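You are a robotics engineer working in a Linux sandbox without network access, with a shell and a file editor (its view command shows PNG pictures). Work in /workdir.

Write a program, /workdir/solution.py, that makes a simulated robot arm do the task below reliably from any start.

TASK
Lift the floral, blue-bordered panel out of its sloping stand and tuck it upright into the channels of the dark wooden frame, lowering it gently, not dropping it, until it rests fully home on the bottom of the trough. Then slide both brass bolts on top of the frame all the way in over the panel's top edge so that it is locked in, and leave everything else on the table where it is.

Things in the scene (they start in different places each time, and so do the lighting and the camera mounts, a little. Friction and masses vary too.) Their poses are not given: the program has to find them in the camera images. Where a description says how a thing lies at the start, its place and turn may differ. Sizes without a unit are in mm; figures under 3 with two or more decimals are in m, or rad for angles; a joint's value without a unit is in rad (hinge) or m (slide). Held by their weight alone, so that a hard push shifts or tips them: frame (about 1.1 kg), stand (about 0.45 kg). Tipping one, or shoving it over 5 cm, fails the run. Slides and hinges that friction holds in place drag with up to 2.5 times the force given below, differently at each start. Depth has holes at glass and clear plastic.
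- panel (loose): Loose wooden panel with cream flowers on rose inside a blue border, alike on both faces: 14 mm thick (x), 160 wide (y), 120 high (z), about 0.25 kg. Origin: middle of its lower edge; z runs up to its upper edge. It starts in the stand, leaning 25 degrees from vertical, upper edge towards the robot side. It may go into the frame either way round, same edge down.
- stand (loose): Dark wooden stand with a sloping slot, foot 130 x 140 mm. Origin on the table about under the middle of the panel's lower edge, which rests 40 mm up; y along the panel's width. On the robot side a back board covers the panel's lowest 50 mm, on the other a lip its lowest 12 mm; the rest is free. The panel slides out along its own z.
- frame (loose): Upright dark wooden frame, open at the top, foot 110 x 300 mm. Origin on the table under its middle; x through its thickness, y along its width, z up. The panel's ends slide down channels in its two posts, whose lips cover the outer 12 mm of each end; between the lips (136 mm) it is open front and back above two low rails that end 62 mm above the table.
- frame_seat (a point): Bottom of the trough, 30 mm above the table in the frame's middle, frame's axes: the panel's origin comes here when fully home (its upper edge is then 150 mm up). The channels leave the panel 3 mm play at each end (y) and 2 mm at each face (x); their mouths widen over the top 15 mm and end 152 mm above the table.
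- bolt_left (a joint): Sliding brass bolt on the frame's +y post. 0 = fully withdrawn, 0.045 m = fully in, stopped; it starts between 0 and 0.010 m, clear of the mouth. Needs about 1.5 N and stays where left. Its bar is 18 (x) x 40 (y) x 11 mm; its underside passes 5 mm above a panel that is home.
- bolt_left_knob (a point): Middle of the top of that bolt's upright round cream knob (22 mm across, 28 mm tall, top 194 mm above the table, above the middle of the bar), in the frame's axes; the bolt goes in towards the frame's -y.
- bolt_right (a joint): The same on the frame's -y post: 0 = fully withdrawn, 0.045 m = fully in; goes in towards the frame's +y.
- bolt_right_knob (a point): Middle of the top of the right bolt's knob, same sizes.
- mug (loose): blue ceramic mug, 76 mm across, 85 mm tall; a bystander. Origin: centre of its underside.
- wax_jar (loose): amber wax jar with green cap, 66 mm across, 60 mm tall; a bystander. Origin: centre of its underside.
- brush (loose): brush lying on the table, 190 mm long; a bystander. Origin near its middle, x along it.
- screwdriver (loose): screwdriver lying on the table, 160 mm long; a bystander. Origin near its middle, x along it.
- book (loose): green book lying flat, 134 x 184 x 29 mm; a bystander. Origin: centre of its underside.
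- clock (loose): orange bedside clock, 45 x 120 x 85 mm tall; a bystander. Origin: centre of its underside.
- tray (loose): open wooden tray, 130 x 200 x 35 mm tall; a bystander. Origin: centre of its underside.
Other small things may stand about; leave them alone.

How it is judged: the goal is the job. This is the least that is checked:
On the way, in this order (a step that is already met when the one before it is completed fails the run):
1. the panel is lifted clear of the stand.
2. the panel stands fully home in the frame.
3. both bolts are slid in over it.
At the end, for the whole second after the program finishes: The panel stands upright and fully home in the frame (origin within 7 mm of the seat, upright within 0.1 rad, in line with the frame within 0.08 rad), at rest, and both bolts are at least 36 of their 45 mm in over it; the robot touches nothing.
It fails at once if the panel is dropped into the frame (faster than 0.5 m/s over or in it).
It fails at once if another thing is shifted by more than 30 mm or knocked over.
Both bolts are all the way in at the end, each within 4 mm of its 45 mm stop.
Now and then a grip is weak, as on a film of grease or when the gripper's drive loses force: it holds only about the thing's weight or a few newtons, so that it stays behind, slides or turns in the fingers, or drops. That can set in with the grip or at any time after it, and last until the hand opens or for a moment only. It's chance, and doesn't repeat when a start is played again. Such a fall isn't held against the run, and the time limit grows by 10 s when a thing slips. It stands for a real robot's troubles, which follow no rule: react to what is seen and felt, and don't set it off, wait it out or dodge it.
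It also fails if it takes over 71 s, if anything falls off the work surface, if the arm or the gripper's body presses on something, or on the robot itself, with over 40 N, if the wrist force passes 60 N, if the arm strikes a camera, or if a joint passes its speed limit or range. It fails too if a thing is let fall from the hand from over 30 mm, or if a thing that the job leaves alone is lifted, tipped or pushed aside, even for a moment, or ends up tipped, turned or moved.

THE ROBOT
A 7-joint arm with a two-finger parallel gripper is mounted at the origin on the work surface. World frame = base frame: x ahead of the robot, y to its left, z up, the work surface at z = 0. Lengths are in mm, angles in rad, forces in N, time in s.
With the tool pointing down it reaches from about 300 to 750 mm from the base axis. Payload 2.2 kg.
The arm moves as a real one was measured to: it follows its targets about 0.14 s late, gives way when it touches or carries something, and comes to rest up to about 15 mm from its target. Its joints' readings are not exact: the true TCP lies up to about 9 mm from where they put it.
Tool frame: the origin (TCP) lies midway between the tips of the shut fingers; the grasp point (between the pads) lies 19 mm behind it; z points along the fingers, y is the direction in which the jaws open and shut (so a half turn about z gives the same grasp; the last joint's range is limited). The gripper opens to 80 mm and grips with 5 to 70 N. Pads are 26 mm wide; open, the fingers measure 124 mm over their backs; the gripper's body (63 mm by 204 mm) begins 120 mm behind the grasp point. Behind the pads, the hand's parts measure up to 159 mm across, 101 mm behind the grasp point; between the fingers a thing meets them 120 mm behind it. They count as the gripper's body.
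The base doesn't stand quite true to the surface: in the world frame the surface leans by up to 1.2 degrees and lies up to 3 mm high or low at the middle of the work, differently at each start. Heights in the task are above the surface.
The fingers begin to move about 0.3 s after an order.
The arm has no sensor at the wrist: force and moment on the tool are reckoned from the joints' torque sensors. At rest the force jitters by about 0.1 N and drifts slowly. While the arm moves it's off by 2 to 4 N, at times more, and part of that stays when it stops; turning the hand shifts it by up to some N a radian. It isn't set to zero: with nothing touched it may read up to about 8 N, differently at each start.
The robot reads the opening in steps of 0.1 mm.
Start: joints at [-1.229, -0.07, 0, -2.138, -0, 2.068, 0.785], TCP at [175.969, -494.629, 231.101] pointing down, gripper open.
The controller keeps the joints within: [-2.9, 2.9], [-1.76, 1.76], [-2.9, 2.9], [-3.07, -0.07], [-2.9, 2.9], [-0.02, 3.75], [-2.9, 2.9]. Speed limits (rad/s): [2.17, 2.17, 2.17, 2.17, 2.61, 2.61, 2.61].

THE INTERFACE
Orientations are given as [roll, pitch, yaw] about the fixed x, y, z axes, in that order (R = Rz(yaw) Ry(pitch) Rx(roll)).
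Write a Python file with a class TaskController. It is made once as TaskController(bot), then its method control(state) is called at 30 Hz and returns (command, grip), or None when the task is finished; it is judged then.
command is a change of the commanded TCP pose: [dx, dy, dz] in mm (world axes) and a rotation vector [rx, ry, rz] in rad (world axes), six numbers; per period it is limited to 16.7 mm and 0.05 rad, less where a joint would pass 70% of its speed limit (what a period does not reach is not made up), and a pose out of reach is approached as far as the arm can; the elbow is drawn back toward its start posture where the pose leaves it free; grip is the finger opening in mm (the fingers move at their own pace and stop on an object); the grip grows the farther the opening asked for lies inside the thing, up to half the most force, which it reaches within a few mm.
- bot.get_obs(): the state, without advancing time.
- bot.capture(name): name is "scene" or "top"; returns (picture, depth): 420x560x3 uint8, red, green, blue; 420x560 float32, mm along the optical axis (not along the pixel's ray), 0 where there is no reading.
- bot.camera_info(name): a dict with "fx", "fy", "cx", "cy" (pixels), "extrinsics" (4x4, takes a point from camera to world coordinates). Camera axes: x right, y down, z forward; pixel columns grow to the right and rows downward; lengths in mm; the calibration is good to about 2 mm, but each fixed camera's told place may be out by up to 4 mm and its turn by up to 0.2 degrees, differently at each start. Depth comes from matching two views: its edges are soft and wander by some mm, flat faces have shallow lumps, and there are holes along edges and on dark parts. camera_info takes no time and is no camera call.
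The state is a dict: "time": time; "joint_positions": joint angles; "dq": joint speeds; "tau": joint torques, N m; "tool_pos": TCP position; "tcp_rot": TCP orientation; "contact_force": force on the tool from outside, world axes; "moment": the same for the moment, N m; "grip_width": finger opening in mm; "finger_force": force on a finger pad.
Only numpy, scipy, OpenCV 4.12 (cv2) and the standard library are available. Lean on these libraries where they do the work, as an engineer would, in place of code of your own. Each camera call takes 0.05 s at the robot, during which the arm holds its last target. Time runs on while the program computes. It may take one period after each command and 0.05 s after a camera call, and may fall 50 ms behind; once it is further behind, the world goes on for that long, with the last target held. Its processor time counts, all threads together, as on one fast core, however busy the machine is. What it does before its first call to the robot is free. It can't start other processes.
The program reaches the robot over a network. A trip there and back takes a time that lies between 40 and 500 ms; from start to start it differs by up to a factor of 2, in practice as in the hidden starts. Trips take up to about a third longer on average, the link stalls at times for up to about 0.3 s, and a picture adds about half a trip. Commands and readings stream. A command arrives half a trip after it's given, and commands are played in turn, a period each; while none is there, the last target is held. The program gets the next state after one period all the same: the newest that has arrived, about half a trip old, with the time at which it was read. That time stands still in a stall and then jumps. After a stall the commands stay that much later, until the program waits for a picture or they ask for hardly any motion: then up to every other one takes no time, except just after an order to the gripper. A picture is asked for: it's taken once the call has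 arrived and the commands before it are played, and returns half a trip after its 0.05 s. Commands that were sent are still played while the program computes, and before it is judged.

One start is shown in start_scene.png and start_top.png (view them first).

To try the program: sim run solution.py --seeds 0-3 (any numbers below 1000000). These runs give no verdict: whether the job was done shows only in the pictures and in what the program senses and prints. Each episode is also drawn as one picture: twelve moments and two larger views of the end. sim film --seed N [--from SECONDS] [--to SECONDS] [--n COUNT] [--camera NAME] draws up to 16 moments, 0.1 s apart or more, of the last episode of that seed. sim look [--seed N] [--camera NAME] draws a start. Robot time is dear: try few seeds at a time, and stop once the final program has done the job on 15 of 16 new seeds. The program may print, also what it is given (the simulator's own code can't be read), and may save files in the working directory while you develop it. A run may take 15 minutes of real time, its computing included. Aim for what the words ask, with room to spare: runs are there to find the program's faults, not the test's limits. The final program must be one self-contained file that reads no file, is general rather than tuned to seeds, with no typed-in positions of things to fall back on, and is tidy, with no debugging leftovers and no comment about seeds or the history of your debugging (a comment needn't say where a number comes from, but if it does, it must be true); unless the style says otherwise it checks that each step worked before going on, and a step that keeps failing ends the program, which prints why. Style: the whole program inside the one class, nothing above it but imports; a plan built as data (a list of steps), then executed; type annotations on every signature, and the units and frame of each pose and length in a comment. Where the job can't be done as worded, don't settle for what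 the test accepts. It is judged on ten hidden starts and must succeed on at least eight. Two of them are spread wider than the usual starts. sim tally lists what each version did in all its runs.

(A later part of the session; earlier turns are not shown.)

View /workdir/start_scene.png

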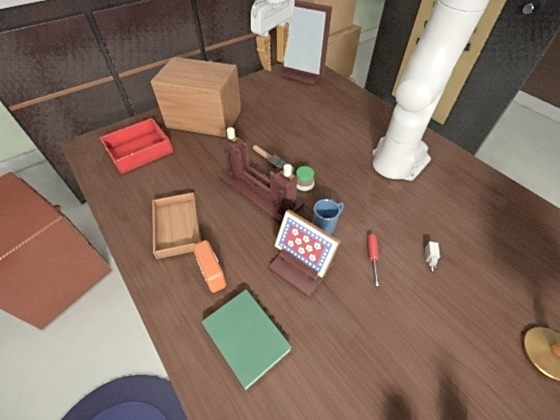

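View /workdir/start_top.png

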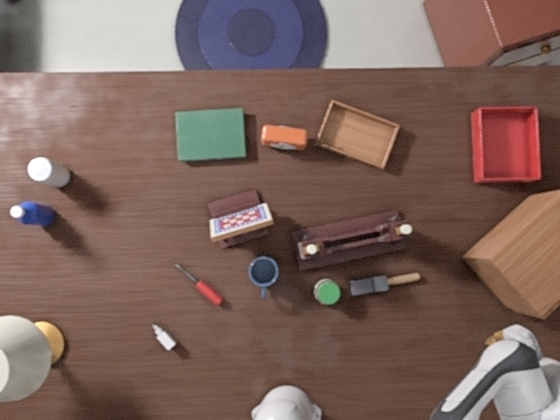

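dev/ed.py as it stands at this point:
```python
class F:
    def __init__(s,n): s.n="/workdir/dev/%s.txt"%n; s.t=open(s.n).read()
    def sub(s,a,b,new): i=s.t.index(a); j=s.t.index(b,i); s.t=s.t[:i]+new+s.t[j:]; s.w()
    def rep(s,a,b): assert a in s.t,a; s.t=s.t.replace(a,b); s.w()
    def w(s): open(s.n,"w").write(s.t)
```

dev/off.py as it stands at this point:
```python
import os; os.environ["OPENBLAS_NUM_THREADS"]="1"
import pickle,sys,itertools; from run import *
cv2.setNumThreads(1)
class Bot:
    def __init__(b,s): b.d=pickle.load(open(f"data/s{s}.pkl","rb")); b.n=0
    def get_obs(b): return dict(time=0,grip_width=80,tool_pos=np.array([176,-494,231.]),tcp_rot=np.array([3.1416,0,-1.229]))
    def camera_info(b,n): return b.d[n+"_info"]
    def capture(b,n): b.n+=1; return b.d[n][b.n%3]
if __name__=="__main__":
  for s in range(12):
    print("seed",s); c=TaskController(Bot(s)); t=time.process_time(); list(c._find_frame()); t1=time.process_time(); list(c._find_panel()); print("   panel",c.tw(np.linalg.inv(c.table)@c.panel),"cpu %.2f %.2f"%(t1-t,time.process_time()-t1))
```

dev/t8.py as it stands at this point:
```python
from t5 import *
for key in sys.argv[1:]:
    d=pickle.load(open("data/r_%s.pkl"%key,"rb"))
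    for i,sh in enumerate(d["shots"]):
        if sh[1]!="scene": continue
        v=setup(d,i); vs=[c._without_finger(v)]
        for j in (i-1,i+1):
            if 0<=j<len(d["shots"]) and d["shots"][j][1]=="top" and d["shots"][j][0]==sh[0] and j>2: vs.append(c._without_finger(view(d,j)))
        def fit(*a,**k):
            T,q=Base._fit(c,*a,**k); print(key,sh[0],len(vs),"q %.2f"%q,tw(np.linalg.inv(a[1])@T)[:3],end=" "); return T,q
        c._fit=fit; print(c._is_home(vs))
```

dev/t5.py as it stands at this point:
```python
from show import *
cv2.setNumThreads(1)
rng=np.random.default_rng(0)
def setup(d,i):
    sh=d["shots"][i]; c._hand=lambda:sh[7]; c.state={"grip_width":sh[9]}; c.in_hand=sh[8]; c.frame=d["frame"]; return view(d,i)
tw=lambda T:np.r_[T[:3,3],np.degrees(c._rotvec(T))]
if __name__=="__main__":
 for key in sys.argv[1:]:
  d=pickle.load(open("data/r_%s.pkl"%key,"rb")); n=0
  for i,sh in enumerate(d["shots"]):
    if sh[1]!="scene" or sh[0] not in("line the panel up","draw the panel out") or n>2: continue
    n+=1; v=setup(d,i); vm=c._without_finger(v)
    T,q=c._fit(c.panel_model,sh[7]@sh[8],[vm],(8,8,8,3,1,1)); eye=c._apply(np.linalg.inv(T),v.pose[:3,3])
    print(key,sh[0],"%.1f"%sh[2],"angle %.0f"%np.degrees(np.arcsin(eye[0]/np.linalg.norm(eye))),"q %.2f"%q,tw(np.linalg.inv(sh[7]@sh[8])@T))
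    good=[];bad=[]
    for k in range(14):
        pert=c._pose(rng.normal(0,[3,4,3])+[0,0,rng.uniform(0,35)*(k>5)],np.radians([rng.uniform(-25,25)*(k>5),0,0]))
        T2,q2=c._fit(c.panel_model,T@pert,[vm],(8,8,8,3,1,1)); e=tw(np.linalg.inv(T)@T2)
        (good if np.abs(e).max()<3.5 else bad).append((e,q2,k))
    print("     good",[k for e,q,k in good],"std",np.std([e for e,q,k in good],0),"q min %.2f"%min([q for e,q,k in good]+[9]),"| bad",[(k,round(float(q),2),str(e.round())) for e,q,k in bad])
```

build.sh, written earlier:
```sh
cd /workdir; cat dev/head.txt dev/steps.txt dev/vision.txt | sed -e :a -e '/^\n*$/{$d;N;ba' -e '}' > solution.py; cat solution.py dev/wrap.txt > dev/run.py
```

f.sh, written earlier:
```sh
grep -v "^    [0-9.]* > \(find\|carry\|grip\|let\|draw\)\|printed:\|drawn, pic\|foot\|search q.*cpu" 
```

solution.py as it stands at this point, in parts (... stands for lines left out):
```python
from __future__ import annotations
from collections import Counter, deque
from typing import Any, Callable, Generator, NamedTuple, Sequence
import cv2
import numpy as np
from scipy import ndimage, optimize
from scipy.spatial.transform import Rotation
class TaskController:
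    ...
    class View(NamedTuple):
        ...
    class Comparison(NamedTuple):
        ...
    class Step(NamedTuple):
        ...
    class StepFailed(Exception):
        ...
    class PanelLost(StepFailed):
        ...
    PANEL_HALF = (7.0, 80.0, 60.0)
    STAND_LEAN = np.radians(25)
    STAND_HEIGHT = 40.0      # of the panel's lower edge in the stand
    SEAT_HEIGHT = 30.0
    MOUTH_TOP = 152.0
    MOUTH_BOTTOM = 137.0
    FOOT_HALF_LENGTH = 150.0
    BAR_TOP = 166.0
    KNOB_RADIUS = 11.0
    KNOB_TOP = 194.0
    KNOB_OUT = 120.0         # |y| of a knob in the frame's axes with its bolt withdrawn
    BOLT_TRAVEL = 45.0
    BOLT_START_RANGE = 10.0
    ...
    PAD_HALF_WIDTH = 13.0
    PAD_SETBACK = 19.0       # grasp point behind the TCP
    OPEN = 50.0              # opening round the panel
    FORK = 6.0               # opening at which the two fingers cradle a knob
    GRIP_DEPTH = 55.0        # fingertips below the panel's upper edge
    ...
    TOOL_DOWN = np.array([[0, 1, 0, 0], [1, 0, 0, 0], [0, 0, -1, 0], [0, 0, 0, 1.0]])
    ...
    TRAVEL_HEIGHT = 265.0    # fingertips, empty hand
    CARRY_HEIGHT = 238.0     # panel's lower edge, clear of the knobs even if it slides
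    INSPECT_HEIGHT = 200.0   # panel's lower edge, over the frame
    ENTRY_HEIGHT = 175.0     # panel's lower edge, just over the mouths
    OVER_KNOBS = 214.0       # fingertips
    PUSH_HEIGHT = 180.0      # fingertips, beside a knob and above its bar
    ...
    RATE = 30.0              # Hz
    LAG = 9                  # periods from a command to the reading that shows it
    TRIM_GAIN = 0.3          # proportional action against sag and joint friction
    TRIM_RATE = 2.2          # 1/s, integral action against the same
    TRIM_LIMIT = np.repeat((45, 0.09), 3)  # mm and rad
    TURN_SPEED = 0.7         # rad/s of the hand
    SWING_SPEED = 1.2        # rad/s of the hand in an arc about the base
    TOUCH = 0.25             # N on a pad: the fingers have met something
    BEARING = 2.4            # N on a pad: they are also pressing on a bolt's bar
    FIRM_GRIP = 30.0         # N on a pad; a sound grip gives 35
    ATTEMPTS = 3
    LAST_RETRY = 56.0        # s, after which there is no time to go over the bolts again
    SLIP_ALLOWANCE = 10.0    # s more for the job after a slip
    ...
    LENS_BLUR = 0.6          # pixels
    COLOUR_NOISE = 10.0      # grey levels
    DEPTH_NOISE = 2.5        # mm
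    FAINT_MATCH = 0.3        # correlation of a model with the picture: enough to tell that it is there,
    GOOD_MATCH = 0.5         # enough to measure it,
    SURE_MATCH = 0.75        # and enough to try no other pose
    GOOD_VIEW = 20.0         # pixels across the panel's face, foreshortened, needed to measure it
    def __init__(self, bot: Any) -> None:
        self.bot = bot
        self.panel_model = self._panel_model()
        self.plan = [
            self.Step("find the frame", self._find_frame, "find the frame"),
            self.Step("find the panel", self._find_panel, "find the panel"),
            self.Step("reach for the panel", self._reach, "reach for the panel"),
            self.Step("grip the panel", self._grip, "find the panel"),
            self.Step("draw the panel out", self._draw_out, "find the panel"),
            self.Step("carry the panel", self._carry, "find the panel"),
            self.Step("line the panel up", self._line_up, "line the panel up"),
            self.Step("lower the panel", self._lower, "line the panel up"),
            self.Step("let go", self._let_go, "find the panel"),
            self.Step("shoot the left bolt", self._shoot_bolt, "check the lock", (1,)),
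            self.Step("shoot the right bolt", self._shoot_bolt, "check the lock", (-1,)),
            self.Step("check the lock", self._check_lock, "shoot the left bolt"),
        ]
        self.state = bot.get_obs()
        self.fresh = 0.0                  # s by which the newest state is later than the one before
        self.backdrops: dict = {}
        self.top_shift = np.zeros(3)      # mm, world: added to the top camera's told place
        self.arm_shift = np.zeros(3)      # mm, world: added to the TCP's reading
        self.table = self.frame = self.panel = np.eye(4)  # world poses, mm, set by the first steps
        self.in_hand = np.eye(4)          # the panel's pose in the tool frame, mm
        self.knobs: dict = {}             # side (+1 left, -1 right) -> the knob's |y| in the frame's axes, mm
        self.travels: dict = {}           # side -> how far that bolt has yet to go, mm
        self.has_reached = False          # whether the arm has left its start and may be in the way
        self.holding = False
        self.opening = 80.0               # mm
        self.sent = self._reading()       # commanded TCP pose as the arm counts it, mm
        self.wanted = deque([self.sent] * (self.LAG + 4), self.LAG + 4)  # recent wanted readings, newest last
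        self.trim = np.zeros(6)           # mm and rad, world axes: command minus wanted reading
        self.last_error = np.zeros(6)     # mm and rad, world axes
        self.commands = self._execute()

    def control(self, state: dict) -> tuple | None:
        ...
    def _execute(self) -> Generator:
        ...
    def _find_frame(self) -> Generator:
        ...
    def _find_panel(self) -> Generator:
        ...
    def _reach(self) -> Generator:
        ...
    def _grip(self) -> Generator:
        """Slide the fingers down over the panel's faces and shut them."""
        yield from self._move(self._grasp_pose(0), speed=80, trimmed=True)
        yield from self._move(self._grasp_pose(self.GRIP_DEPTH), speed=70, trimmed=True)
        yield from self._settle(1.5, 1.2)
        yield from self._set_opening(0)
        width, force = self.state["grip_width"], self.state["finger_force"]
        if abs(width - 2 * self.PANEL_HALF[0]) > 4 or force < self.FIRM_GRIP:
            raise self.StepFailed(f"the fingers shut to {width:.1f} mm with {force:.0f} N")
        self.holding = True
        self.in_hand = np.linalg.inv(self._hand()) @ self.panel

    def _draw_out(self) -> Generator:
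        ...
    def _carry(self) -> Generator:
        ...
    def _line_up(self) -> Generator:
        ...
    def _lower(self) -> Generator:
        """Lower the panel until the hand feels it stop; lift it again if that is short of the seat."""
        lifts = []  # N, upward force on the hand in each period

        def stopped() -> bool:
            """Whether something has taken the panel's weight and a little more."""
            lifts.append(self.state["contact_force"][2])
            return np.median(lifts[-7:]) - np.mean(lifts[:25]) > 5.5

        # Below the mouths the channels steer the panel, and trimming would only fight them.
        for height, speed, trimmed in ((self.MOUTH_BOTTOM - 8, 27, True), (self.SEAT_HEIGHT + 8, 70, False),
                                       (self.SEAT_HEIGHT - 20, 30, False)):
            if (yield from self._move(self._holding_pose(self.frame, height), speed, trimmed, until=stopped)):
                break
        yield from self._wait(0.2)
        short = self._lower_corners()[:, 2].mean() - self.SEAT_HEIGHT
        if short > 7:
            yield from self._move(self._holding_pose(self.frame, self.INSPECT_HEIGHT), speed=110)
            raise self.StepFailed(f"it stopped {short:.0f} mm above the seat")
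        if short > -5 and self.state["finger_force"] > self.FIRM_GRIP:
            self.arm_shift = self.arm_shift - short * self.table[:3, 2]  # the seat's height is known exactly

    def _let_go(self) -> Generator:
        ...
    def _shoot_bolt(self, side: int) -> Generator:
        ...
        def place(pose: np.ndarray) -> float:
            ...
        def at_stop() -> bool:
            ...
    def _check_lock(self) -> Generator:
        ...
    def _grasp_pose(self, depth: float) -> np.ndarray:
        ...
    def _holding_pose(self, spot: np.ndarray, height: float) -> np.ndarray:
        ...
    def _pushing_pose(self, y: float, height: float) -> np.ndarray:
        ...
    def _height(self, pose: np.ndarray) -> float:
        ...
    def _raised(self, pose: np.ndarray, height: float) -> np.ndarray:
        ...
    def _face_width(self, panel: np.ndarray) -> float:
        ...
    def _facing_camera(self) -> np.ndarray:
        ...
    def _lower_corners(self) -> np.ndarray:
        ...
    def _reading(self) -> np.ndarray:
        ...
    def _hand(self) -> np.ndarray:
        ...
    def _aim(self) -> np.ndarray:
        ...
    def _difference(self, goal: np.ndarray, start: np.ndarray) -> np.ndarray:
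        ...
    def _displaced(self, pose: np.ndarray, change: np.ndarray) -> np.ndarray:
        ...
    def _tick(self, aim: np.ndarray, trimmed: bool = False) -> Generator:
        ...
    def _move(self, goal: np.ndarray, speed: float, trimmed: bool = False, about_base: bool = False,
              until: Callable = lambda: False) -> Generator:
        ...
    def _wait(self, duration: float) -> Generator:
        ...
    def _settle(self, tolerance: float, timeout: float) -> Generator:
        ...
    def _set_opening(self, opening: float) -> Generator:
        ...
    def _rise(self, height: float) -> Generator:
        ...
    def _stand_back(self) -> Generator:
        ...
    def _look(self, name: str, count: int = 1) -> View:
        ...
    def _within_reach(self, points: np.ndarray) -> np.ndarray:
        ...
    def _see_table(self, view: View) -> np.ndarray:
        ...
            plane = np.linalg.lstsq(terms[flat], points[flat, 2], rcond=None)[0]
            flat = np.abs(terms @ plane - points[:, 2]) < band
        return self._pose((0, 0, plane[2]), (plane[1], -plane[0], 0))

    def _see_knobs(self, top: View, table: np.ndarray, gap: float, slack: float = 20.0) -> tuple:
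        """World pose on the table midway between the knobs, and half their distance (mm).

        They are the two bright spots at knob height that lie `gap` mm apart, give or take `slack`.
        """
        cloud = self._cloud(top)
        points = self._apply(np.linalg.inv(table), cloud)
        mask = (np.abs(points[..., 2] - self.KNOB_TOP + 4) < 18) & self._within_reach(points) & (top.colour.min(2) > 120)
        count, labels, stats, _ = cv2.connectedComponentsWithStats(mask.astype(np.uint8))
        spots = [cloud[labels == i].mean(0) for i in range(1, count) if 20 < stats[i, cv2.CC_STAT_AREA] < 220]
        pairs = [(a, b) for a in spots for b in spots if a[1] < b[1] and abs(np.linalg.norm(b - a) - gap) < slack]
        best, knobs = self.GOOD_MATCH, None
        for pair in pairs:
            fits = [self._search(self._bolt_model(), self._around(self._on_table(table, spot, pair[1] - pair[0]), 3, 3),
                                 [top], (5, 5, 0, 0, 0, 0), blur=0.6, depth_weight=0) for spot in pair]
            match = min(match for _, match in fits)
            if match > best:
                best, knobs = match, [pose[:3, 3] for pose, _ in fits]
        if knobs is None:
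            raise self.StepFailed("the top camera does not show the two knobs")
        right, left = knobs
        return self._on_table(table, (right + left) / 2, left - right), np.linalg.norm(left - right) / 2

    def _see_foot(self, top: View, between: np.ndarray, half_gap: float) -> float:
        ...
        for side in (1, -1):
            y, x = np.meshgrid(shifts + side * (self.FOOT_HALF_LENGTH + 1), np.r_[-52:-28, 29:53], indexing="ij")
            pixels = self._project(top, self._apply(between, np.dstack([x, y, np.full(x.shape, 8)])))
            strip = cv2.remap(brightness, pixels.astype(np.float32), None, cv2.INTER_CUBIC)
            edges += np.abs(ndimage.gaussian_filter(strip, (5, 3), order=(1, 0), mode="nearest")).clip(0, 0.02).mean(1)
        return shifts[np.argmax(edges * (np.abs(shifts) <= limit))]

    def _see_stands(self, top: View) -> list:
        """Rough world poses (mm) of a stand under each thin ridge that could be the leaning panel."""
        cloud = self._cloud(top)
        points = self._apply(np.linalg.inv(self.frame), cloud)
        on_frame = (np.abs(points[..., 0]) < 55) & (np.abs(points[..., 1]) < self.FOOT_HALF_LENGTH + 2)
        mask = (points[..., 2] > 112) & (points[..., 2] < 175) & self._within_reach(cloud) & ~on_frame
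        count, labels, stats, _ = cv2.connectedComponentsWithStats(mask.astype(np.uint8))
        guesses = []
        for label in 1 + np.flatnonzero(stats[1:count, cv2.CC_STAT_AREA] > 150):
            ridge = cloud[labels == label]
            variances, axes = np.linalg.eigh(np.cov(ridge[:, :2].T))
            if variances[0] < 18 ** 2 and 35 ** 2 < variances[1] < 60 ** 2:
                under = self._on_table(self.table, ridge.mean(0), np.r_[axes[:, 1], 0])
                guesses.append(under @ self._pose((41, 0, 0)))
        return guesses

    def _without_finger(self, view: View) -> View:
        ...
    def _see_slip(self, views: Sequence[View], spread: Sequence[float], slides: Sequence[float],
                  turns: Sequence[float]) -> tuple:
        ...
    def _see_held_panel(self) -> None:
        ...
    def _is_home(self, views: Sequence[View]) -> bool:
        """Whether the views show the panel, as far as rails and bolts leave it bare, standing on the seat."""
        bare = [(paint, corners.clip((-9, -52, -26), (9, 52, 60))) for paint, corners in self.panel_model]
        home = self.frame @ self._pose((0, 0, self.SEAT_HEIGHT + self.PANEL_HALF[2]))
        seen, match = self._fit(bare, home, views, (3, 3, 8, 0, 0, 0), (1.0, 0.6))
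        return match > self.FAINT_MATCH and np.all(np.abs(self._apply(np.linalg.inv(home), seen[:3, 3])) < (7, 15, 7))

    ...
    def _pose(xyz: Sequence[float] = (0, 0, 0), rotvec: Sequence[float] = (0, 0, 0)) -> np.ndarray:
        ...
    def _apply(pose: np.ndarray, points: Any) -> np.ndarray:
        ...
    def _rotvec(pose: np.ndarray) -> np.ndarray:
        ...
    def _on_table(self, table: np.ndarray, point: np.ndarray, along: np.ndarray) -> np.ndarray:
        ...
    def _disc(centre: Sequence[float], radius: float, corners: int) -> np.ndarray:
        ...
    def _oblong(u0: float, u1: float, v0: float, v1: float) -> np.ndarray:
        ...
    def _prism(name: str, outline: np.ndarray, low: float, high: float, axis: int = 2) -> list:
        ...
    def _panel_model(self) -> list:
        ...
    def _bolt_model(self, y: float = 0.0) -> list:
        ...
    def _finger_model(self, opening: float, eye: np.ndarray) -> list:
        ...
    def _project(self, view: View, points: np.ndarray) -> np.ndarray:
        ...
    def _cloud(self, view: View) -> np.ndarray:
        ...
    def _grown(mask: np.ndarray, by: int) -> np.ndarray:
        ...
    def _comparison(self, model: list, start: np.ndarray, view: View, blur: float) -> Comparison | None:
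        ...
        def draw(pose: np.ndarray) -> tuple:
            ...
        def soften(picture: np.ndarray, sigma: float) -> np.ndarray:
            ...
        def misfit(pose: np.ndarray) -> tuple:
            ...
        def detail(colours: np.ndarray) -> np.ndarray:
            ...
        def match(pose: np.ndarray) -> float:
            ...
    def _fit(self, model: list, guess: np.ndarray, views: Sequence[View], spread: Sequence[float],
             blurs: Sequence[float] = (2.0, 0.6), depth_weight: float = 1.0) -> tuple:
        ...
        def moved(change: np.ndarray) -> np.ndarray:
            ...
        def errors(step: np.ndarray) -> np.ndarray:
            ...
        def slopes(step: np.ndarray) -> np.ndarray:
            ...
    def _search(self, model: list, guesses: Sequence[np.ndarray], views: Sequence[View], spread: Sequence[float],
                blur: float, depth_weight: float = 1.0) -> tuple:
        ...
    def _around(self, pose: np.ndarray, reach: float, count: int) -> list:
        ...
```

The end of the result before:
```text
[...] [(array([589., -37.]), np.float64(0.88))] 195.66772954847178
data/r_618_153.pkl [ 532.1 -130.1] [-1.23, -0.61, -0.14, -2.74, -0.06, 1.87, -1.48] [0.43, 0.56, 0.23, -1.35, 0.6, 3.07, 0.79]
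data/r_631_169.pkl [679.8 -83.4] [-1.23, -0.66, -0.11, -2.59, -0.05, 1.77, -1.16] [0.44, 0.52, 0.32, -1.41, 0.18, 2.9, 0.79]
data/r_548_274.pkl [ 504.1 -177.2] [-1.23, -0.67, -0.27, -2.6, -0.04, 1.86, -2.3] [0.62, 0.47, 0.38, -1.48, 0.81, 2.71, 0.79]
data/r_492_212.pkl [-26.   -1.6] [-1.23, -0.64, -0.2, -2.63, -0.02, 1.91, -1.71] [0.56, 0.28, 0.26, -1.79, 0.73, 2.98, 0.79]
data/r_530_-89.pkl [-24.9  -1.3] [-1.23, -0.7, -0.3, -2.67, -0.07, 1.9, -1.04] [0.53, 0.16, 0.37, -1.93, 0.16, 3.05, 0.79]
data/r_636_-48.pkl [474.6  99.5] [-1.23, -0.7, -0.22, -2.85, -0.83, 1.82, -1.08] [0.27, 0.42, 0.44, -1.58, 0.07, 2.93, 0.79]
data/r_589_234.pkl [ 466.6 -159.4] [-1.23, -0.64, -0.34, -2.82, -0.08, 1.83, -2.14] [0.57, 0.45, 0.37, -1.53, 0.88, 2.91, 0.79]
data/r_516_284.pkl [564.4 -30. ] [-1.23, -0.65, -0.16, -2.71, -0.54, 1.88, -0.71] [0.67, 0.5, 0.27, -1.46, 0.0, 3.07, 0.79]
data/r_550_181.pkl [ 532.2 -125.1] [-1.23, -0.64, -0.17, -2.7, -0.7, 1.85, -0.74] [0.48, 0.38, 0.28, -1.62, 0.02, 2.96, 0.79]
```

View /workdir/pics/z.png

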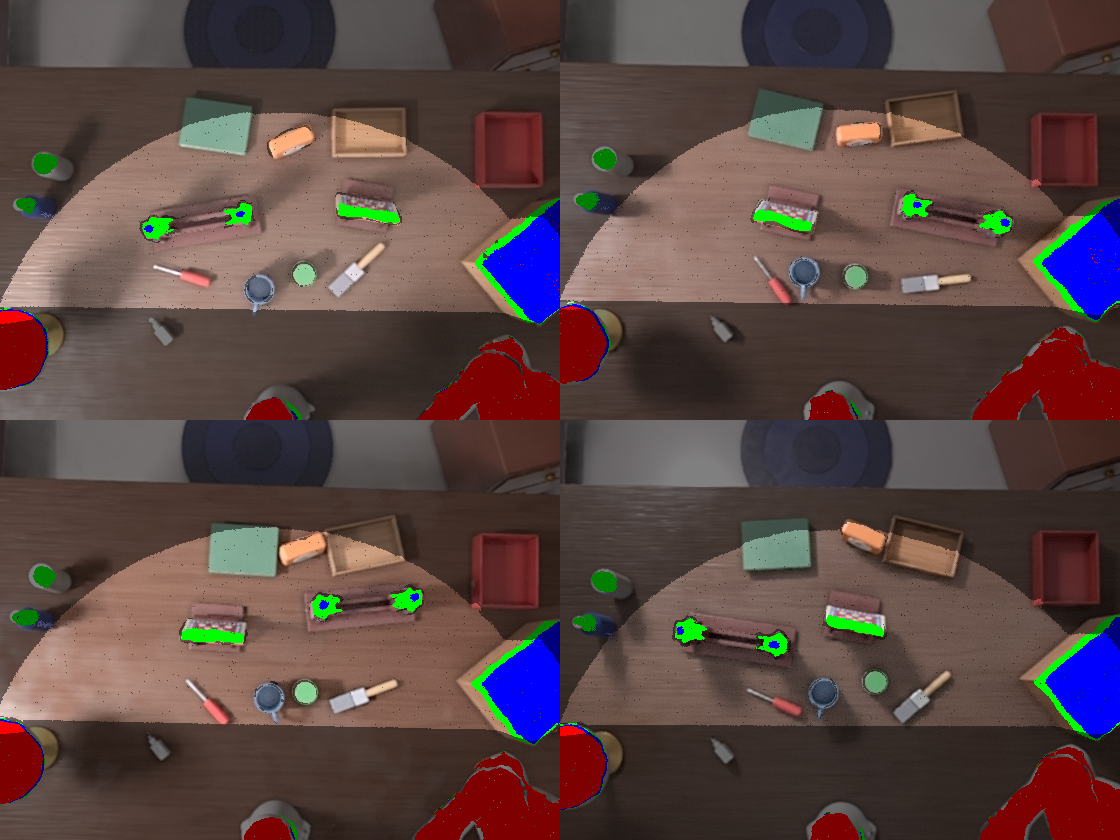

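```bash
cd /workdir/dev; python3 - <<'E'
from ed import F
s=F("steps")
s.rep("""        mask = (points[..., 2] > 112) & (points[..., 2] < 175) & self._within_reach(cloud) & ~on_frame
""","""        flanks = self._grown((points[..., 2] > 175) & ~on_frame, 10)  # the sides of taller things
        mask = (points[..., 2] > 112) & self._within_reach(cloud) & ~on_frame & ~flanks
""")
s.rep("""        for pair in pairs:
""","""        for pair in pairs:
            column, row = np.rint(self._project(top, np.mean(pair, axis=0) - (0, 0, 130))).astype(int)
            if np.count_nonzero(points[row - 8:row + 9, column - 8:column + 9, 2] > self.SEAT_HEIGHT) < 80:
                continue
""")
s.rep("They are the two bright spots at knob height that lie `gap` mm apart, give or take `slack`.","They are two bright spots at knob height, `gap` mm apart give or take `slack`, with rails between them.")
s.rep("(3, 3, 8, 0, 0, 0), (1.0, 0.6))","(3, 0, 8, 0, 0, 0), (1.0, 0.6))")
s.sub("        return match > self.FAINT_MATCH and","\n","        return match > self.FAINT_MATCH and np.abs(seen[:3, 3] - home[:3, 3]).max() < 7")
s.rep("""        yield from self._move(self._grasp_pose(self.GRIP_DEPTH), speed=70, trimmed=True)
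""","""        if (yield from self._move(self._grasp_pose(self.GRIP_DEPTH), speed=70, trimmed=True,
                                  until=lambda: self.state["finger_force"] > self.BEARING)):
            raise self.StepFailed("a finger came down on something")
""")
s.rep("""speed=110)
            raise""","""speed=110)
            yield from self._wait(0.3)
            self._see_frame_again()
            raise""")
s.rep("    def _see_stands(",'''    def _see_frame_again(self) -> None:
        """Follow the frame by its knobs, where the scene camera shows them, in case it has been nudged."""
        model = self._bolt_model(-self.knobs[-1]) + self._bolt_model(self.knobs[1])
        seen, match = self._search(model, self._around(self.frame, 12, 7), [self._look("scene")],
                                   (5, 5, 0, 0, 0, 0), blur=1.0, depth_weight=0)
        if match > self.SURE_MATCH:
            self.frame = seen

    def _see_stands(''')
E
cd ..; sh dev/build.sh; python3 dev/off.py | grep -c "fit panel"; python3 dev/t8.py 492_212 530_-89 618_153 615_-223 568_-47 527_-291 489_-76 636_-48 550_181 > /tmp/o; grep "let go\|check" /tmp/o; echo; grep -v "let go\|check\|find the panel" /tmp/o | grep True
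cat dev/run.py - > dev/injA.py <<'E'
W=TaskController
class TaskController(W):
    "panel really turned 18 deg and 22 mm lower in the hand than believed"
    def _grasp_pose(s,depth):
        return W._grasp_pose(s,depth-(22 if depth>10 else 0))@s._pose((0,0,-19))@s._pose(rotvec=(0,np.radians(18),0))@s._pose((0,0,19))
    def _carry(s):
        s.in_hand=np.linalg.inv(W._grasp_pose(s,55))@s.panel
        yield from W._carry(s)
E
cat dev/run.py - > dev/injB.py <<'E'
W=TaskController
class TaskController(W):
    "frame believed 13 mm off in y; later the panel is let slip the last 10 mm"
    once=True; twice=True
    def _carry(s):
        s.frame=s.frame@s._pose((0,13,0)); yield from W._carry(s)
    def _tick(s,*a,**k):
        if s.cur=="lower the panel" and s.twice and s._lower_corners()[0,2]<46:
            s.twice=False; raise s.PanelLost("injected")
        yield from W._tick(s,*a,**k)
E
sim run dev/injA.py --seeds 2,6 | sh dev/f.sh; sim run dev/injB.py --seeds 8,9 | sh dev/f.sh
```

```text
12
492_212 let go 2 q 0.78 [-0.4 -0.   0.2] True
492_212 check the lock 2 q 0.64 [ 0.2 -0.   0.3] True
492_212 check the lock 2 q 0.58 [ 0.2 -0.   0.8] True
530_-89 let go 2 q 0.63 [-3.2 -0.   0. ] True
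530_-89 check the lock 2 q 0.81 [-2.8 -0.  -0.6] True
618_153 let go 2 q 0.57 [-1.3 -0.  -0.8] True
618_153 check the lock 2 q 0.57 [ 0.6 -0.  -0.5] True
615_-223 let go 2 q 0.77 [1.1 0.  2.8] True
615_-223 check the lock 2 q 0.52 [-1.   0.  -0.5] True
568_-47 let go 2 q 0.66 [-1.2 -0.  -0.7] True
568_-47 check the lock 2 q 0.65 [-1.6 -0.  -1.5] True
527_-291 let go 2 q 0.58 [ 1.5 -0.   5.1] True
527_-291 check the lock 2 q 0.60 [-2.7 -0.  -2.7] True
489_-76 let go 2 q 0.80 [1.  0.  1.2] True
489_-76 check the lock 2 q 0.79 [ 3.2 -0.  -0.8] True
636_-48 let go 2 q 0.65 [-0.   0.   3.2] True
636_-48 check the lock 2 q 0.68 [-0.7  0.  -1.1] True
550_181 let go 2 q 0.87 [1.3 0.  1.1] True
550_181 check the lock 2 q 0.76 [2.4 0.  1.3] True

seed 2: ran (53.95 s, 1.48 s of it while the program computed)
  peaks (forces smoothed over 0.04 s; joint_speed as a share of its limit): {'wrist_N': 16.44, 'joint_speed': 0.62}
         knobs half gap 115.1 [ 536.3 -293.4   -4.6    0.8   -0.3  -10.2]
         fit panel q 0.90 [ 0.4 -0.8 -0.  -0.  -0.  -0.8] cpu 0.15 view 12
    1.6 > reach for the panel
         fit fin q 0.41 [ 0.8 -8.3  2.3 -0.  -0.  -0. ] cpu 0.14 
         fit panel q 0.84 [ 0.9 -0.1 -0.2 -0.   0.  -0. ] cpu 0.25 view 35
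    16.2 > line the panel up
         fit panel q 0.82 [  7.7  -9.3 -19.  -17.1   0.7   0.1] cpu 0.25 view 19
         corners [ -8.   47.8 166.1  47.8 -95.  211.7] shift [ 1.5  4.3 -5.2] inhand [ -0.3  -9.3 -24.  -17.1   0.7   0.1]
    19.3 > lower the panel
         lowered [  3.2  79.2  29.1   0.3 -80.7  30.9]
         fit panel q 0.64 [ 2.9 -0.  13.4  0.  -0.   0. ] cpu 0.03 view 7
    26.9 s: could not let go: the panel is not seen home in the frame
         fit panel q 0.68 [-1.7 -0.   0.9  0.  -0.   0. ] cpu 0.04 view 7
    30.0 > shoot the left bolt
    39.1 > shoot the right bolt
    48.9 > check the lock
         knobs half gap 75.5 [-0.9  0.6  0.   0.  -0.   0. ]
         fit panel q 0.57 [-1.  0. -1. -0. -0.  0.] cpu 0.06 view 7
    52.5 s: the panel is home and both bolts are in.
    saved 527_-290
seed 6: ran (58.25 s, 2.1 s of it while the program computed)
  peaks (forces smoothed over 0.04 s; joint_speed as a share of its limit): {'wrist_N': 13.36, 'joint_speed': 0.54}
         knobs half gap 115.0 [512.  215.9   9.1   0.    0.6  10.2]
         fit panel q 0.82 [-1.  -4.7 -0.  -0.  -0.  -1.7] cpu 0.19 view 5
    1.7 > reach for the panel
         fit fin q 0.35 [  2.5   3.  -17.2   0.    0.    0. ] cpu 0.09 
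         fit panel q 0.86 [ 2.2 -0.1  1.3  0.   0.  -0. ] cpu 0.13 view 21
    15.9 > line the panel up
         fit panel q 0.79 [  5.3 -11.6 -16.4 -17.2  -0.2  -1. ] cpu 0.42 view 30
         corners [  16.8   49.1  170.2   14.5 -103.9  217. ] shift [ 0.6 -1.4 16.7] inhand [  0.  -11.6 -21.4 -17.2  -0.2  -1. ]
         fit panel q 0.81 [ 1.6 -4.9 -1.5 -0.9  0.9  1.8] cpu 0.19 view 29
         corners [ -1.8  71.7 172.1   3.  -88.2 175.4] shift [ 3.5 -5.2 15.2] inhand [ -0.6 -12.2 -21.2 -18.    0.9   0.7]
         fit panel q 0.78 [-0.6 -0.5 -0.1  0.1 -0.2 -0.6] cpu 0.21 view 30
         corners [ -1.1  78.1 174.7  -1.4 -81.9 174.6] shift [ 2.9 -5.9 15.1] inhand [ -0.5 -12.1 -21.2 -17.9   0.7   0.1]
    20.9 > lower the panel
         lowered [  2.8  81.5  30.7   2.4 -78.5  29.3]
         fit panel q 0.84 [ 1.   0.  -2.4 -0.  -0.   0. ] cpu 0.05 view 21
    28.2 > shoot the left bolt
    36.0 > shoot the right bolt
    39.9 s: could not shoot the right bolt: the fingers came down on something
    39.9 > check the lock
         knobs half gap 93.3 [ -0.3 -17.6  -0.   -0.   -0.    0. ]
    42.8 s: could not check the lock: the bolts are together 36.6 mm short of their stops
    42.8 > shoot the left bolt
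    49.5 > shoot the right bolt
    53.7 s: could not shoot the right bolt: the fingers came down on something
    53.7 > check the lock
         knobs half gap 93.9 [  3.6 -17.5   0.   -0.   -0.    1.8]
    56.7 s: could not check the lock: the bolts are together 37.9 mm short of their stops
    Stopping: there is no time for another attempt.
    saved 521_216
2 run
seed 8: ran (58.94 s, 3.38 s of it while the program computed)
  peaks (forces smoothed over 0.04 s; joint_speed as a share of its limit): {'wrist_N': 13.72, 'joint_speed': 0.58}
         knobs half gap 115.4 [ 612.9 -216.3    2.6   -0.1    0.3    7.2]
         fit panel q 0.83 [-0.6  0.6 -0.  -0.   0.   0.1] cpu 0.21 view 16
    1.7 > reach for the panel
         fit fin q 0.65 [ 0.7 -3.6  1.1  0.  -0.   0. ] cpu 0.12 
         fit panel q 0.79 [ 1.   0.  -0.3 -0.   0.   0. ] cpu 0.20 view 40
    17.1 > line the panel up
         fit panel q 0.71 [8.2 4.5 4.  0.7 0.2 0.4] cpu 0.14 view 20
         fit panel q 0.71 [ 8.3  5.7 17.1 10.7  0.2  0.3] cpu 0.18 view 20
         fit panel q 0.71 [ 8.2  4.6 16.1  0.7  0.2  0.3] cpu 0.16 view 20
         fit panel q 0.71 [8.2 4.5 4.  0.7 0.2 0.4] cpu 0.13 view 20
         corners [  7.8  83.8 208.1  17.4 -75.9 205. ] shift [3.1 6.2 1.4] inhand [-0.1 -0.9 -2.4  0.7  0.3  0.2]
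         fit panel q 0.76 [-0.5 -1.1 -0.8  0.3 -0.6 -0.1] cpu 0.12 view 18
         corners [ -0.3  81.9 176.8  -0.3 -78.1 175.2] shift [2.5 4.9 0.6] inhand [ 0.1 -0.8 -2.4  1.  -0.3  0.1]
    20.6 > lower the panel
         lowered [  4.8  88.6 199.9   5.  -71.4 200.5]
    23.9 s: could not lower the panel: it stopped 123 mm above the seat
    23.9 > line the panel up
         fit panel q 0.78 [ 0.5 -0.3 -0.2 -0.1  0.7  0.8] cpu 0.12 view 19
         corners [ -4.4  80.1 199.1   1.9 -79.8 199.9] shift [3.3 4.7 0.4] inhand [-0.1 -0.8 -2.4  0.9  0.3  1. ]
         fit panel q 0.74 [-0.1  0.2 -0.2 -0.3  0.1 -0.1] cpu 0.13 view 17
         fit panel q 0.75 [ -0.    6.1 -11.6   9.8  -0.   -0.2] cpu 0.17 view 17
         fit panel q 0.76 [ -0.1   0.4 -12.   -0.1   0.1  -0.2] cpu 0.18 view 17
         fit panel q 0.74 [-0.1  0.2 -0.2 -0.3  0.1 -0.1] cpu 0.13 view 17
         corners [  1.7  78.6 174.1   1.3 -81.4 175.3] shift [3.2 5.  0.2] inhand [-0.1 -0.9 -2.4  0.6  0.4  0.9]
    28.2 > lower the panel
         lowered [  1.9  80.3  45.4   1.6 -79.7  45.6]
    32.4 s: could not lower the panel: injected
         fit panel q 0.75 [-1.1  0.  -0.6  0.   0.  -0. ] cpu 0.04 view 14
    36.8 > shoot the left bolt
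    45.1 > shoot the right bolt
    53.7 > check the lock
         knobs half gap 75.1 [-0.6 -1.5  0.   0.  -0.  -0.6]
         fit panel q 0.72 [-2.  -0.  -3.9  0.   0.   0. ] cpu 0.05 view 14
    57.5 s: the panel is home and both bolts are in.
    saved 613_-222
seed 9: ran (56.78 s, 2.55 s of it while the program computed)
  peaks (forces smoothed over 0.04 s; joint_speed as a share of its limit): {'wrist_N': 12.57, 'joint_speed': 0.54}
         knobs half gap 110.6 [641.  168.  -10.4  -0.4   0.6   7.4]
         fit panel q 0.93 [ 2.  -2.1  0.  -0.  -0.  -1.6] cpu 0.10 view 7
    1.9 > reach for the panel
         fit fin q 0.42 [ 6.4 -5.6  0.2  0.   0.   0. ] cpu 0.11 
         fit panel q 0.90 [ 2.   0.3  0.9 -0.  -0.  -0. ] cpu 0.14 view 27
    16.4 > line the panel up
         fit panel q 0.91 [1.1 0.8 3.1 0.1 0.6 0.1] cpu 0.19 view 24
         corners [ -0.1  79.5 205.6   0.4 -80.5 206.9] shift [-4.9  7.   0.5] inhand [-0.3 -0.1 -5.4 -0.1  0.6  0.2]
         fit panel q 0.88 [ 0.1 -0.4  0.5 -0.2  0.2  0.1] cpu 0.22 view 23
         corners [  0.5  79.  175.6   0.  -81.  176.7] shift [-4.6  6.7  1. ] inhand [-0.3 -0.2 -5.4 -0.3  0.8  0.3]
    19.6 > lower the panel
         lowered [ -3.9  92.8 199.8  -4.  -67.2 200. ]
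    22.4 s: could not lower the panel: it stopped 134 mm above the seat
    22.4 > line the panel up
         fit panel q 0.89 [ 0.   0.  -0.5  0.4  0.1 -0. ] cpu 0.13 view 25
         corners [ -3.9  80.5 201.8  -4.5 -79.5 201.3] shift [-4.5  6.5  0.4] inhand [-0.4 -0.1 -5.4  0.1  0.9  0.3]
         fit panel q 0.90 [ 0.1  0.  -0.2 -0.1  0.1  0.1] cpu 0.13 view 23
         corners [ -0.3  80.7 175.5  -0.1 -79.3 175.1] shift [-4.4  6.6  0.2] inhand [-0.4 -0.1 -5.4 -0.   1.   0.4]
    26.3 > lower the panel
         lowered [ -0.5  80.5  44.5  -0.4 -79.5  44.1]
    29.9 s: could not lower the panel: injected
         fit panel q 0.83 [ 0.5  0.   1.3 -0.  -0.  -0. ] cpu 0.05 view 16
    34.3 > shoot the left bolt
    44.1 > shoot the right bolt
    52.0 > check the lock
         knobs half gap 75.5 [-1.3 -0.3  0.  -0.  -0.  -0.5]
         fit panel q 0.85 [ 1.6 -0.   1.  -0.  -0.  -0. ] cpu 0.05 view 16
    55.3 s: the panel is home and both bolts are in.
    saved 631_169
2 run
```

```bash
cd /workdir; cat > dev/t12.py <<'E'
from t5 import *
import glob
ts=[]
for fn in sorted(glob.glob("data/r_*.pkl"),key=os.path.getmtime)[-20:]:
    d=pickle.load(open(fn,"rb")); f=[f for f in d["fits"] if f[1]=="fin"][0]; i=f[2]-1; v=setup(d,i); hand=f[4]
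    m=c._finger_model(d["shots"][i][9],c._apply(np.linalg.inv(hand),v.pose[:3,3])); ts.append(tile(v,f[5],m,"%s %.2f"%(fn[7:-4],f[6]),4,45))
    r=[c._fit(m,hand@c._pose(rng.uniform(-7,7,3)),[v],(10,10,10,0,0,0),(3,1.5,.6)) for k in range(8)]
    e=np.array([tw(np.linalg.inv(hand)@T)[:3] for T,q in r]); med=np.median(e,0)
    print(fn[7:-4],"run",tw(np.linalg.inv(hand)@f[5])[:3],"median",med,"q %.2f"%np.median([q for T,q in r]),"outliers",[(str(x),round(q,2)) for x,(T,q) in zip(e,r) if abs(x-med).max()>2.5])
grid(ts,"pics/z.png",5)
E
python3 dev/t12.py
```

View /workdir/pics/z.png

```text
518_216 run [-5.1 -1.5 -2.7] median [-5.1 -1.6 -3. ] q 0.42 outliers [('[ -4.9  -2.8 -16.4]', np.float64(0.42)), ('[ -4.9  -2.9 -16.7]', np.float64(0.43)), ('[ -4.8  -2.5 -14.5]', np.float64(0.35))]
527_-291 run [-3.   7.   0.9] median [-2.8  7.   0.5] q 0.55 outliers []
567_-47 run [-1.2  4.6 -6.4] median [-1.3  4.7 -5.6] q 0.63 outliers []
488_-76 run [-2.   5.1 -1.9] median [-2.   5.6 -0.4] q 0.73 outliers []
568_-47 run [-1.2  4.8 -6. ] median [-1.3  4.6 -6.6] q 0.62 outliers []
491_213 run [-2.6  6.5  0.1] median [-2.6  6.6  0.1] q 0.40 outliers []
615_-223 run [-0.6  3.4  1.8] median [-0.6  3.3  1.6] q 0.67 outliers []
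489_-76 run [-1.8  6.5  1.3] median [-1.8  6.4  0.8] q 0.70 outliers [('[-2.2  5.3 -2.3]', np.float64(0.67))]
618_153 run [ 2.4 -3.3 -1.1] median [ 2.4 -3.3 -1.8] q 0.43 outliers [('[  2.2  -3.7 -12.8]', np.float64(0.2)), ('[  2.6  -3.3 -17.5]', np.float64(0.3))]
548_274 run [4.2 0.5 0.3] median [4.1 0.4 0.3] q 0.31 outliers []
492_212 run [ 2.3 -6.8 -0.6] median [ 2.2 -6.7 -0.8] q 0.40 outliers []
530_-89 run [ 5.  -5.9 -1.9] median [ 4.9 -5.  -4.4] q 0.85 outliers [('[  4.8  -3.2 -10.9]', np.float64(0.84)), ('[  4.8  -3.5 -10.2]', np.float64(0.84))]
636_-48 run [-0.3 -9.   1.3] median [-0.4 -9.1  1.6] q 0.57 outliers []
589_234 run [ 6.2 -2.3 -0.4] median [ 6.1 -2.4 -0.4] q 0.63 outliers []
516_284 run [ 1.9 -5.6  2.6] median [ 1.9 -5.6  2.5] q 0.59 outliers []
550_181 run [ 1.3 -6.  -3.4] median [ 1.2 -6.1 -2.5] q 0.45 outliers []
527_-290 run [ 0.8 -8.3  2.3] median [ 1.  -8.1  1.8] q 0.41 outliers []
521_216 run [  2.5   3.  -17.2] median [  3.    3.4 -17.2] q 0.35 outliers [('[2.9 1.7 2.1]', np.float64(0.41)), ('[3.9 2.4 1.7]', np.float64(0.43))]
631_169 run [ 6.4 -5.6  0.2] median [ 6.4 -5.6  0.3] q 0.43 outliers []
613_-222 run [ 0.7 -3.6  1.1] median [ 0.7 -3.5  1. ] q 0.65 outliers []
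```

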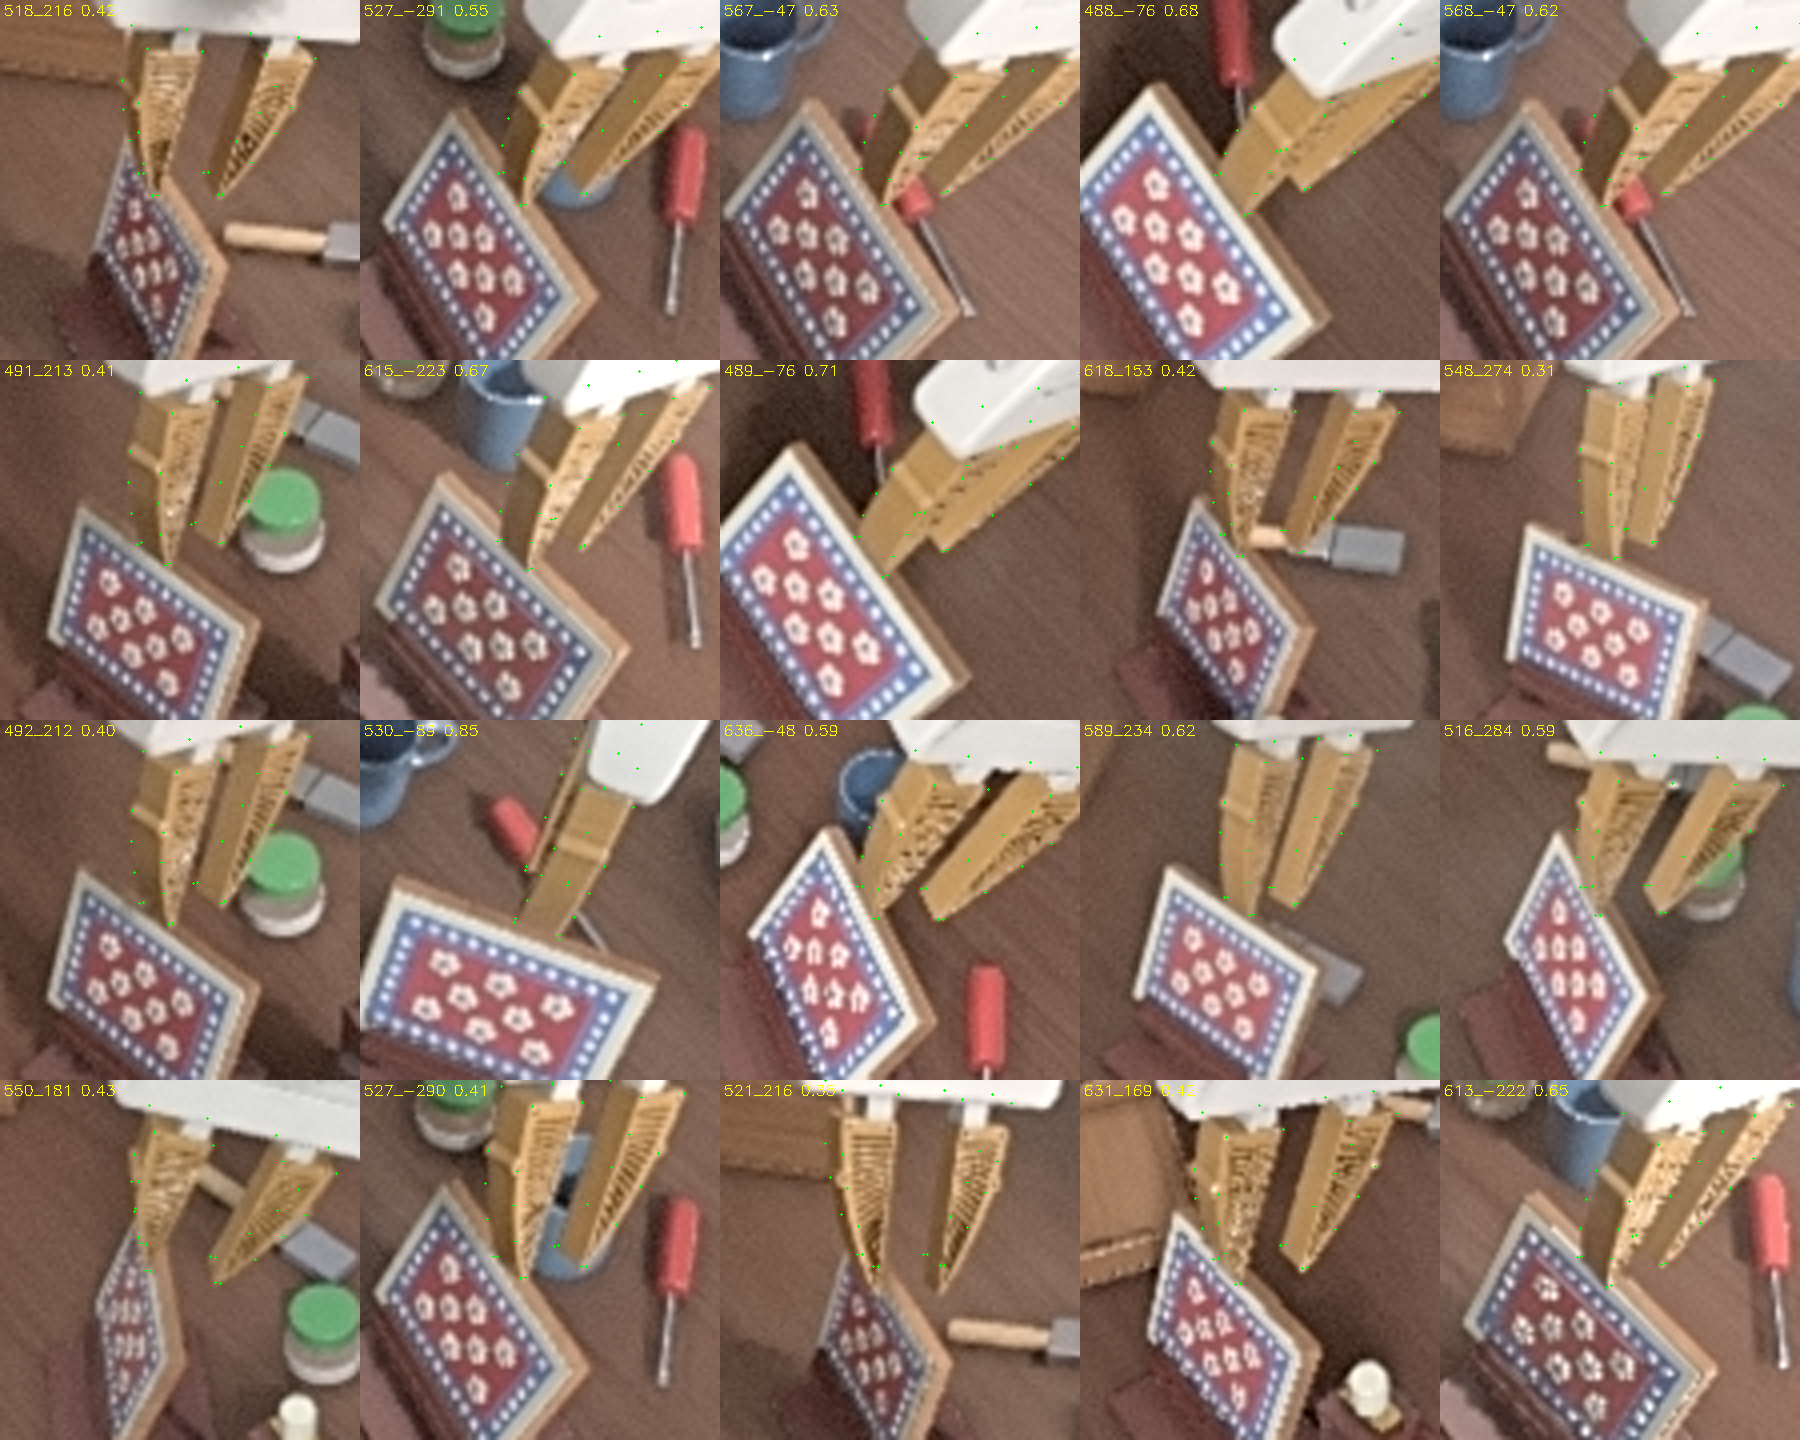

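```bash
cd /workdir; cat > dev/t12.py <<'E'
from t5 import *
import glob
bad={}
for fn in sorted(glob.glob("data/r_*.pkl"),key=os.path.getmtime)[-20:]:
    d=pickle.load(open(fn,"rb")); f=[f for f in d["fits"] if f[1]=="fin"][0]; i=f[2]-1; v=setup(d,i); hand=f[4]
    m=c._finger_model(d["shots"][i][9],c._apply(np.linalg.inv(hand),v.pose[:3,3]))
    m2=[("side" if n.endswith(("low","high")) else "face",k) for n,k in m]
    white=(v.colour[...,2]>0.8*v.colour[...,0])&(v.colour[...,2]>130); vw=v._replace(depth=np.where(white,1,v.depth))
    body=c._prism("body",c._oblong(-100,100,-200,-140),-20,20,axis=0)
    out=[]
    for name,mm,vv in (("2paint",m2,v),("white",m,vw),("2p+white",m2,vw),("2p+body",m2+[("body",k) for n,k in body],v)):
        r=[c._fit(mm,hand@c._pose(rng.uniform(-7,7,3)),[vv],(10,10,10,0,0,0),(3,1.5,.6)) for k in range(6)]
        e=np.array([tw(np.linalg.inv(hand)@T)[:3] for T,q in r]); med=np.median(e,0); n=(abs(e-med).max(1)>3).sum(); bad[name]=bad.get(name,0)+n
        out.append("%s %s %d"%(name,med,n))
    print(fn[7:-4].ljust(9),tw(np.linalg.inv(hand)@f[5])[:3],"|"," | ".join(out))
print(bad)
E
python3 dev/t12.py
```

```text
518_216   [-5.1 -1.5 -2.7] | 2paint [ -7.1 -10.1 -62.3] 3 | white [-5.  -1.4 -2. ] 0 | 2p+white [-5.1 -1.7 -3.9] 0 | 2p+body [-4.3 -0.2 -0.4] 0
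527_-291  [-3.   7.   0.9] | 2paint [ -2.8   4.7 -21.4] 6 | white [-2.8  7.3  1.1] 0 | 2p+white [-3.   6.7 -2.5] 0 | 2p+body [-2.1 10.1 -0.4] 0
567_-47   [-1.2  4.6 -6.4] | 2paint [ -1.    2.9 -19.8] 1 | white [-1.3  4.7 -5.4] 0 | 2p+white [-1.3  4.3 -8. ] 0 | 2p+body [-1.   7.2 -7.3] 0
488_-76   [-2.   5.1 -1.9] | 2paint [-1.9  5.5 -1.3] 0 | white [-1.9  6.   1.1] 0 | 2p+white [-1.8  6.   1. ] 0 | 2p+body [-1.1  6.1 -3.7] 0
568_-47   [-1.2  4.8 -6. ] | 2paint [ -1.    2.4 -26.9] 3 | white [-1.2  4.9 -5.9] 0 | 2p+white [ -1.4   3.9 -10.6] 3 | 2p+body [-0.9  7.6 -7.2] 0
491_213   [-2.6  6.5  0.1] | 2paint [ -2.    4.  -32.1] 6 | white [-2.6  6.8  1. ] 0 | 2p+white [-2.7  6.5 -1.8] 0 | 2p+body [-1.9  9.3 -0.2] 0
615_-223  [-0.6  3.4  1.8] | 2paint [ -0.8   1.3 -11.8] 6 | white [-0.4  3.4  1.3] 0 | 2p+white [-0.6  2.6 -2.5] 0 | 2p+body [-0.8  5.4 -0.6] 0
489_-76   [-1.8  6.5  1.3] | 2paint [-1.8  5.8 -1.4] 0 | white [-1.8  6.7  1.6] 0 | 2p+white [-1.7  6.5  1.5] 0 | 2p+body [-1.1  6.3 -3.8] 0
618_153   [ 2.4 -3.3 -1.1] | 2paint [  2.5  -2.3 -31.7] 4 | white [ 2.4 -3.5  1. ] 0 | 2p+white [ 2.3 -3.7 -1. ] 0 | 2p+body [ 1.2 -5.7 -0.8] 0
548_274   [4.2 0.5 0.3] | 2paint [ 4.4  0.4 -1.6] 0 | white [3.9 0.  3.4] 0 | 2p+white [4.1 0.2 1.2] 0 | 2p+body [ 3.3 -1.4  1.1] 0
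492_212   [ 2.3 -6.8 -0.6] | 2paint [  1.9  -4.2 -35.3] 6 | white [ 2.1 -7.   0.6] 0 | 2p+white [ 2.3 -6.7 -2.7] 0 | 2p+body [ 1.6 -8.9 -0.5] 0
530_-89   [ 5.  -5.9 -1.9] | 2paint [ 4.8 -3.6 -9.8] 1 | white [ 4.9 -5.  -4.5] 1 | 2p+white [ 4.9 -3.6 -9.7] 1 | 2p+body [  5.7  -4.7 -11.5] 0
636_-48   [-0.3 -9.   1.3] | 2paint [-0.4 -9.   0.9] 0 | white [-0.6 -9.4  3.4] 0 | 2p+white [-0.7 -9.4  3.2] 0 | 2p+body [-1.5 -9.3 -0.2] 0
589_234   [ 6.2 -2.3 -0.4] | 2paint [ 6.3 -2.2 -0.4] 0 | white [ 6.1 -2.5  2.7] 0 | 2p+white [ 6.1 -2.5  2.6] 0 | 2p+body [ 4.3 -3.9  1.1] 0
516_284   [ 1.9 -5.6  2.6] | 2paint [ 1.9 -5.6  2.4] 0 | white [ 1.8 -5.9  5.6] 0 | 2p+white [ 1.7 -5.9  4.8] 0 | 2p+body [ 0.6 -6.2  1.3] 0
550_181   [ 1.3 -6.  -3.4] | 2paint [ 1.2 -6.3 -5.6] 0 | white [ 0.7 -6.5  1.2] 0 | 2p+white [ 0.9 -6.4 -2.4] 0 | 2p+body [ 0.8 -7.3 -3.5] 0
527_-290  [ 0.8 -8.3  2.3] | 2paint [  0.4  -5.  -29.6] 4 | white [ 0.8 -8.1  3. ] 0 | 2p+white [ 0.8 -7.9  0.8] 0 | 2p+body [  0.1 -10.8   3. ] 0
521_216   [  2.5   3.  -17.2] | 2paint [ 11.7  16.6 -94.1] 3 | white [3.6 1.9 4.4] 0 | 2p+white [3.6 2.5 0.3] 0 | 2p+body [3.6 1.4 2.9] 0
631_169   [ 6.4 -5.6  0.2] | 2paint [ 6.4 -5.7  0.6] 0 | white [ 6.3 -5.6  3.9] 0 | 2p+white [ 6.3 -5.6  3.2] 0 | 2p+body [ 5.1 -6.8  0.2] 0
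613_-222  [ 0.7 -3.6  1.1] | 2paint [ 0.8 -2.3 -6.5] 2 | white [ 0.7 -3.3  0.4] 0 | 2p+white [ 0.7 -3.1 -2.1] 0 | 2p+body [ 0.7 -5.2 -0. ] 0
{'2paint': np.int64(45), 'white': np.int64(1), '2p+white': np.int64(4), '2p+body': np.int64(0)}
```

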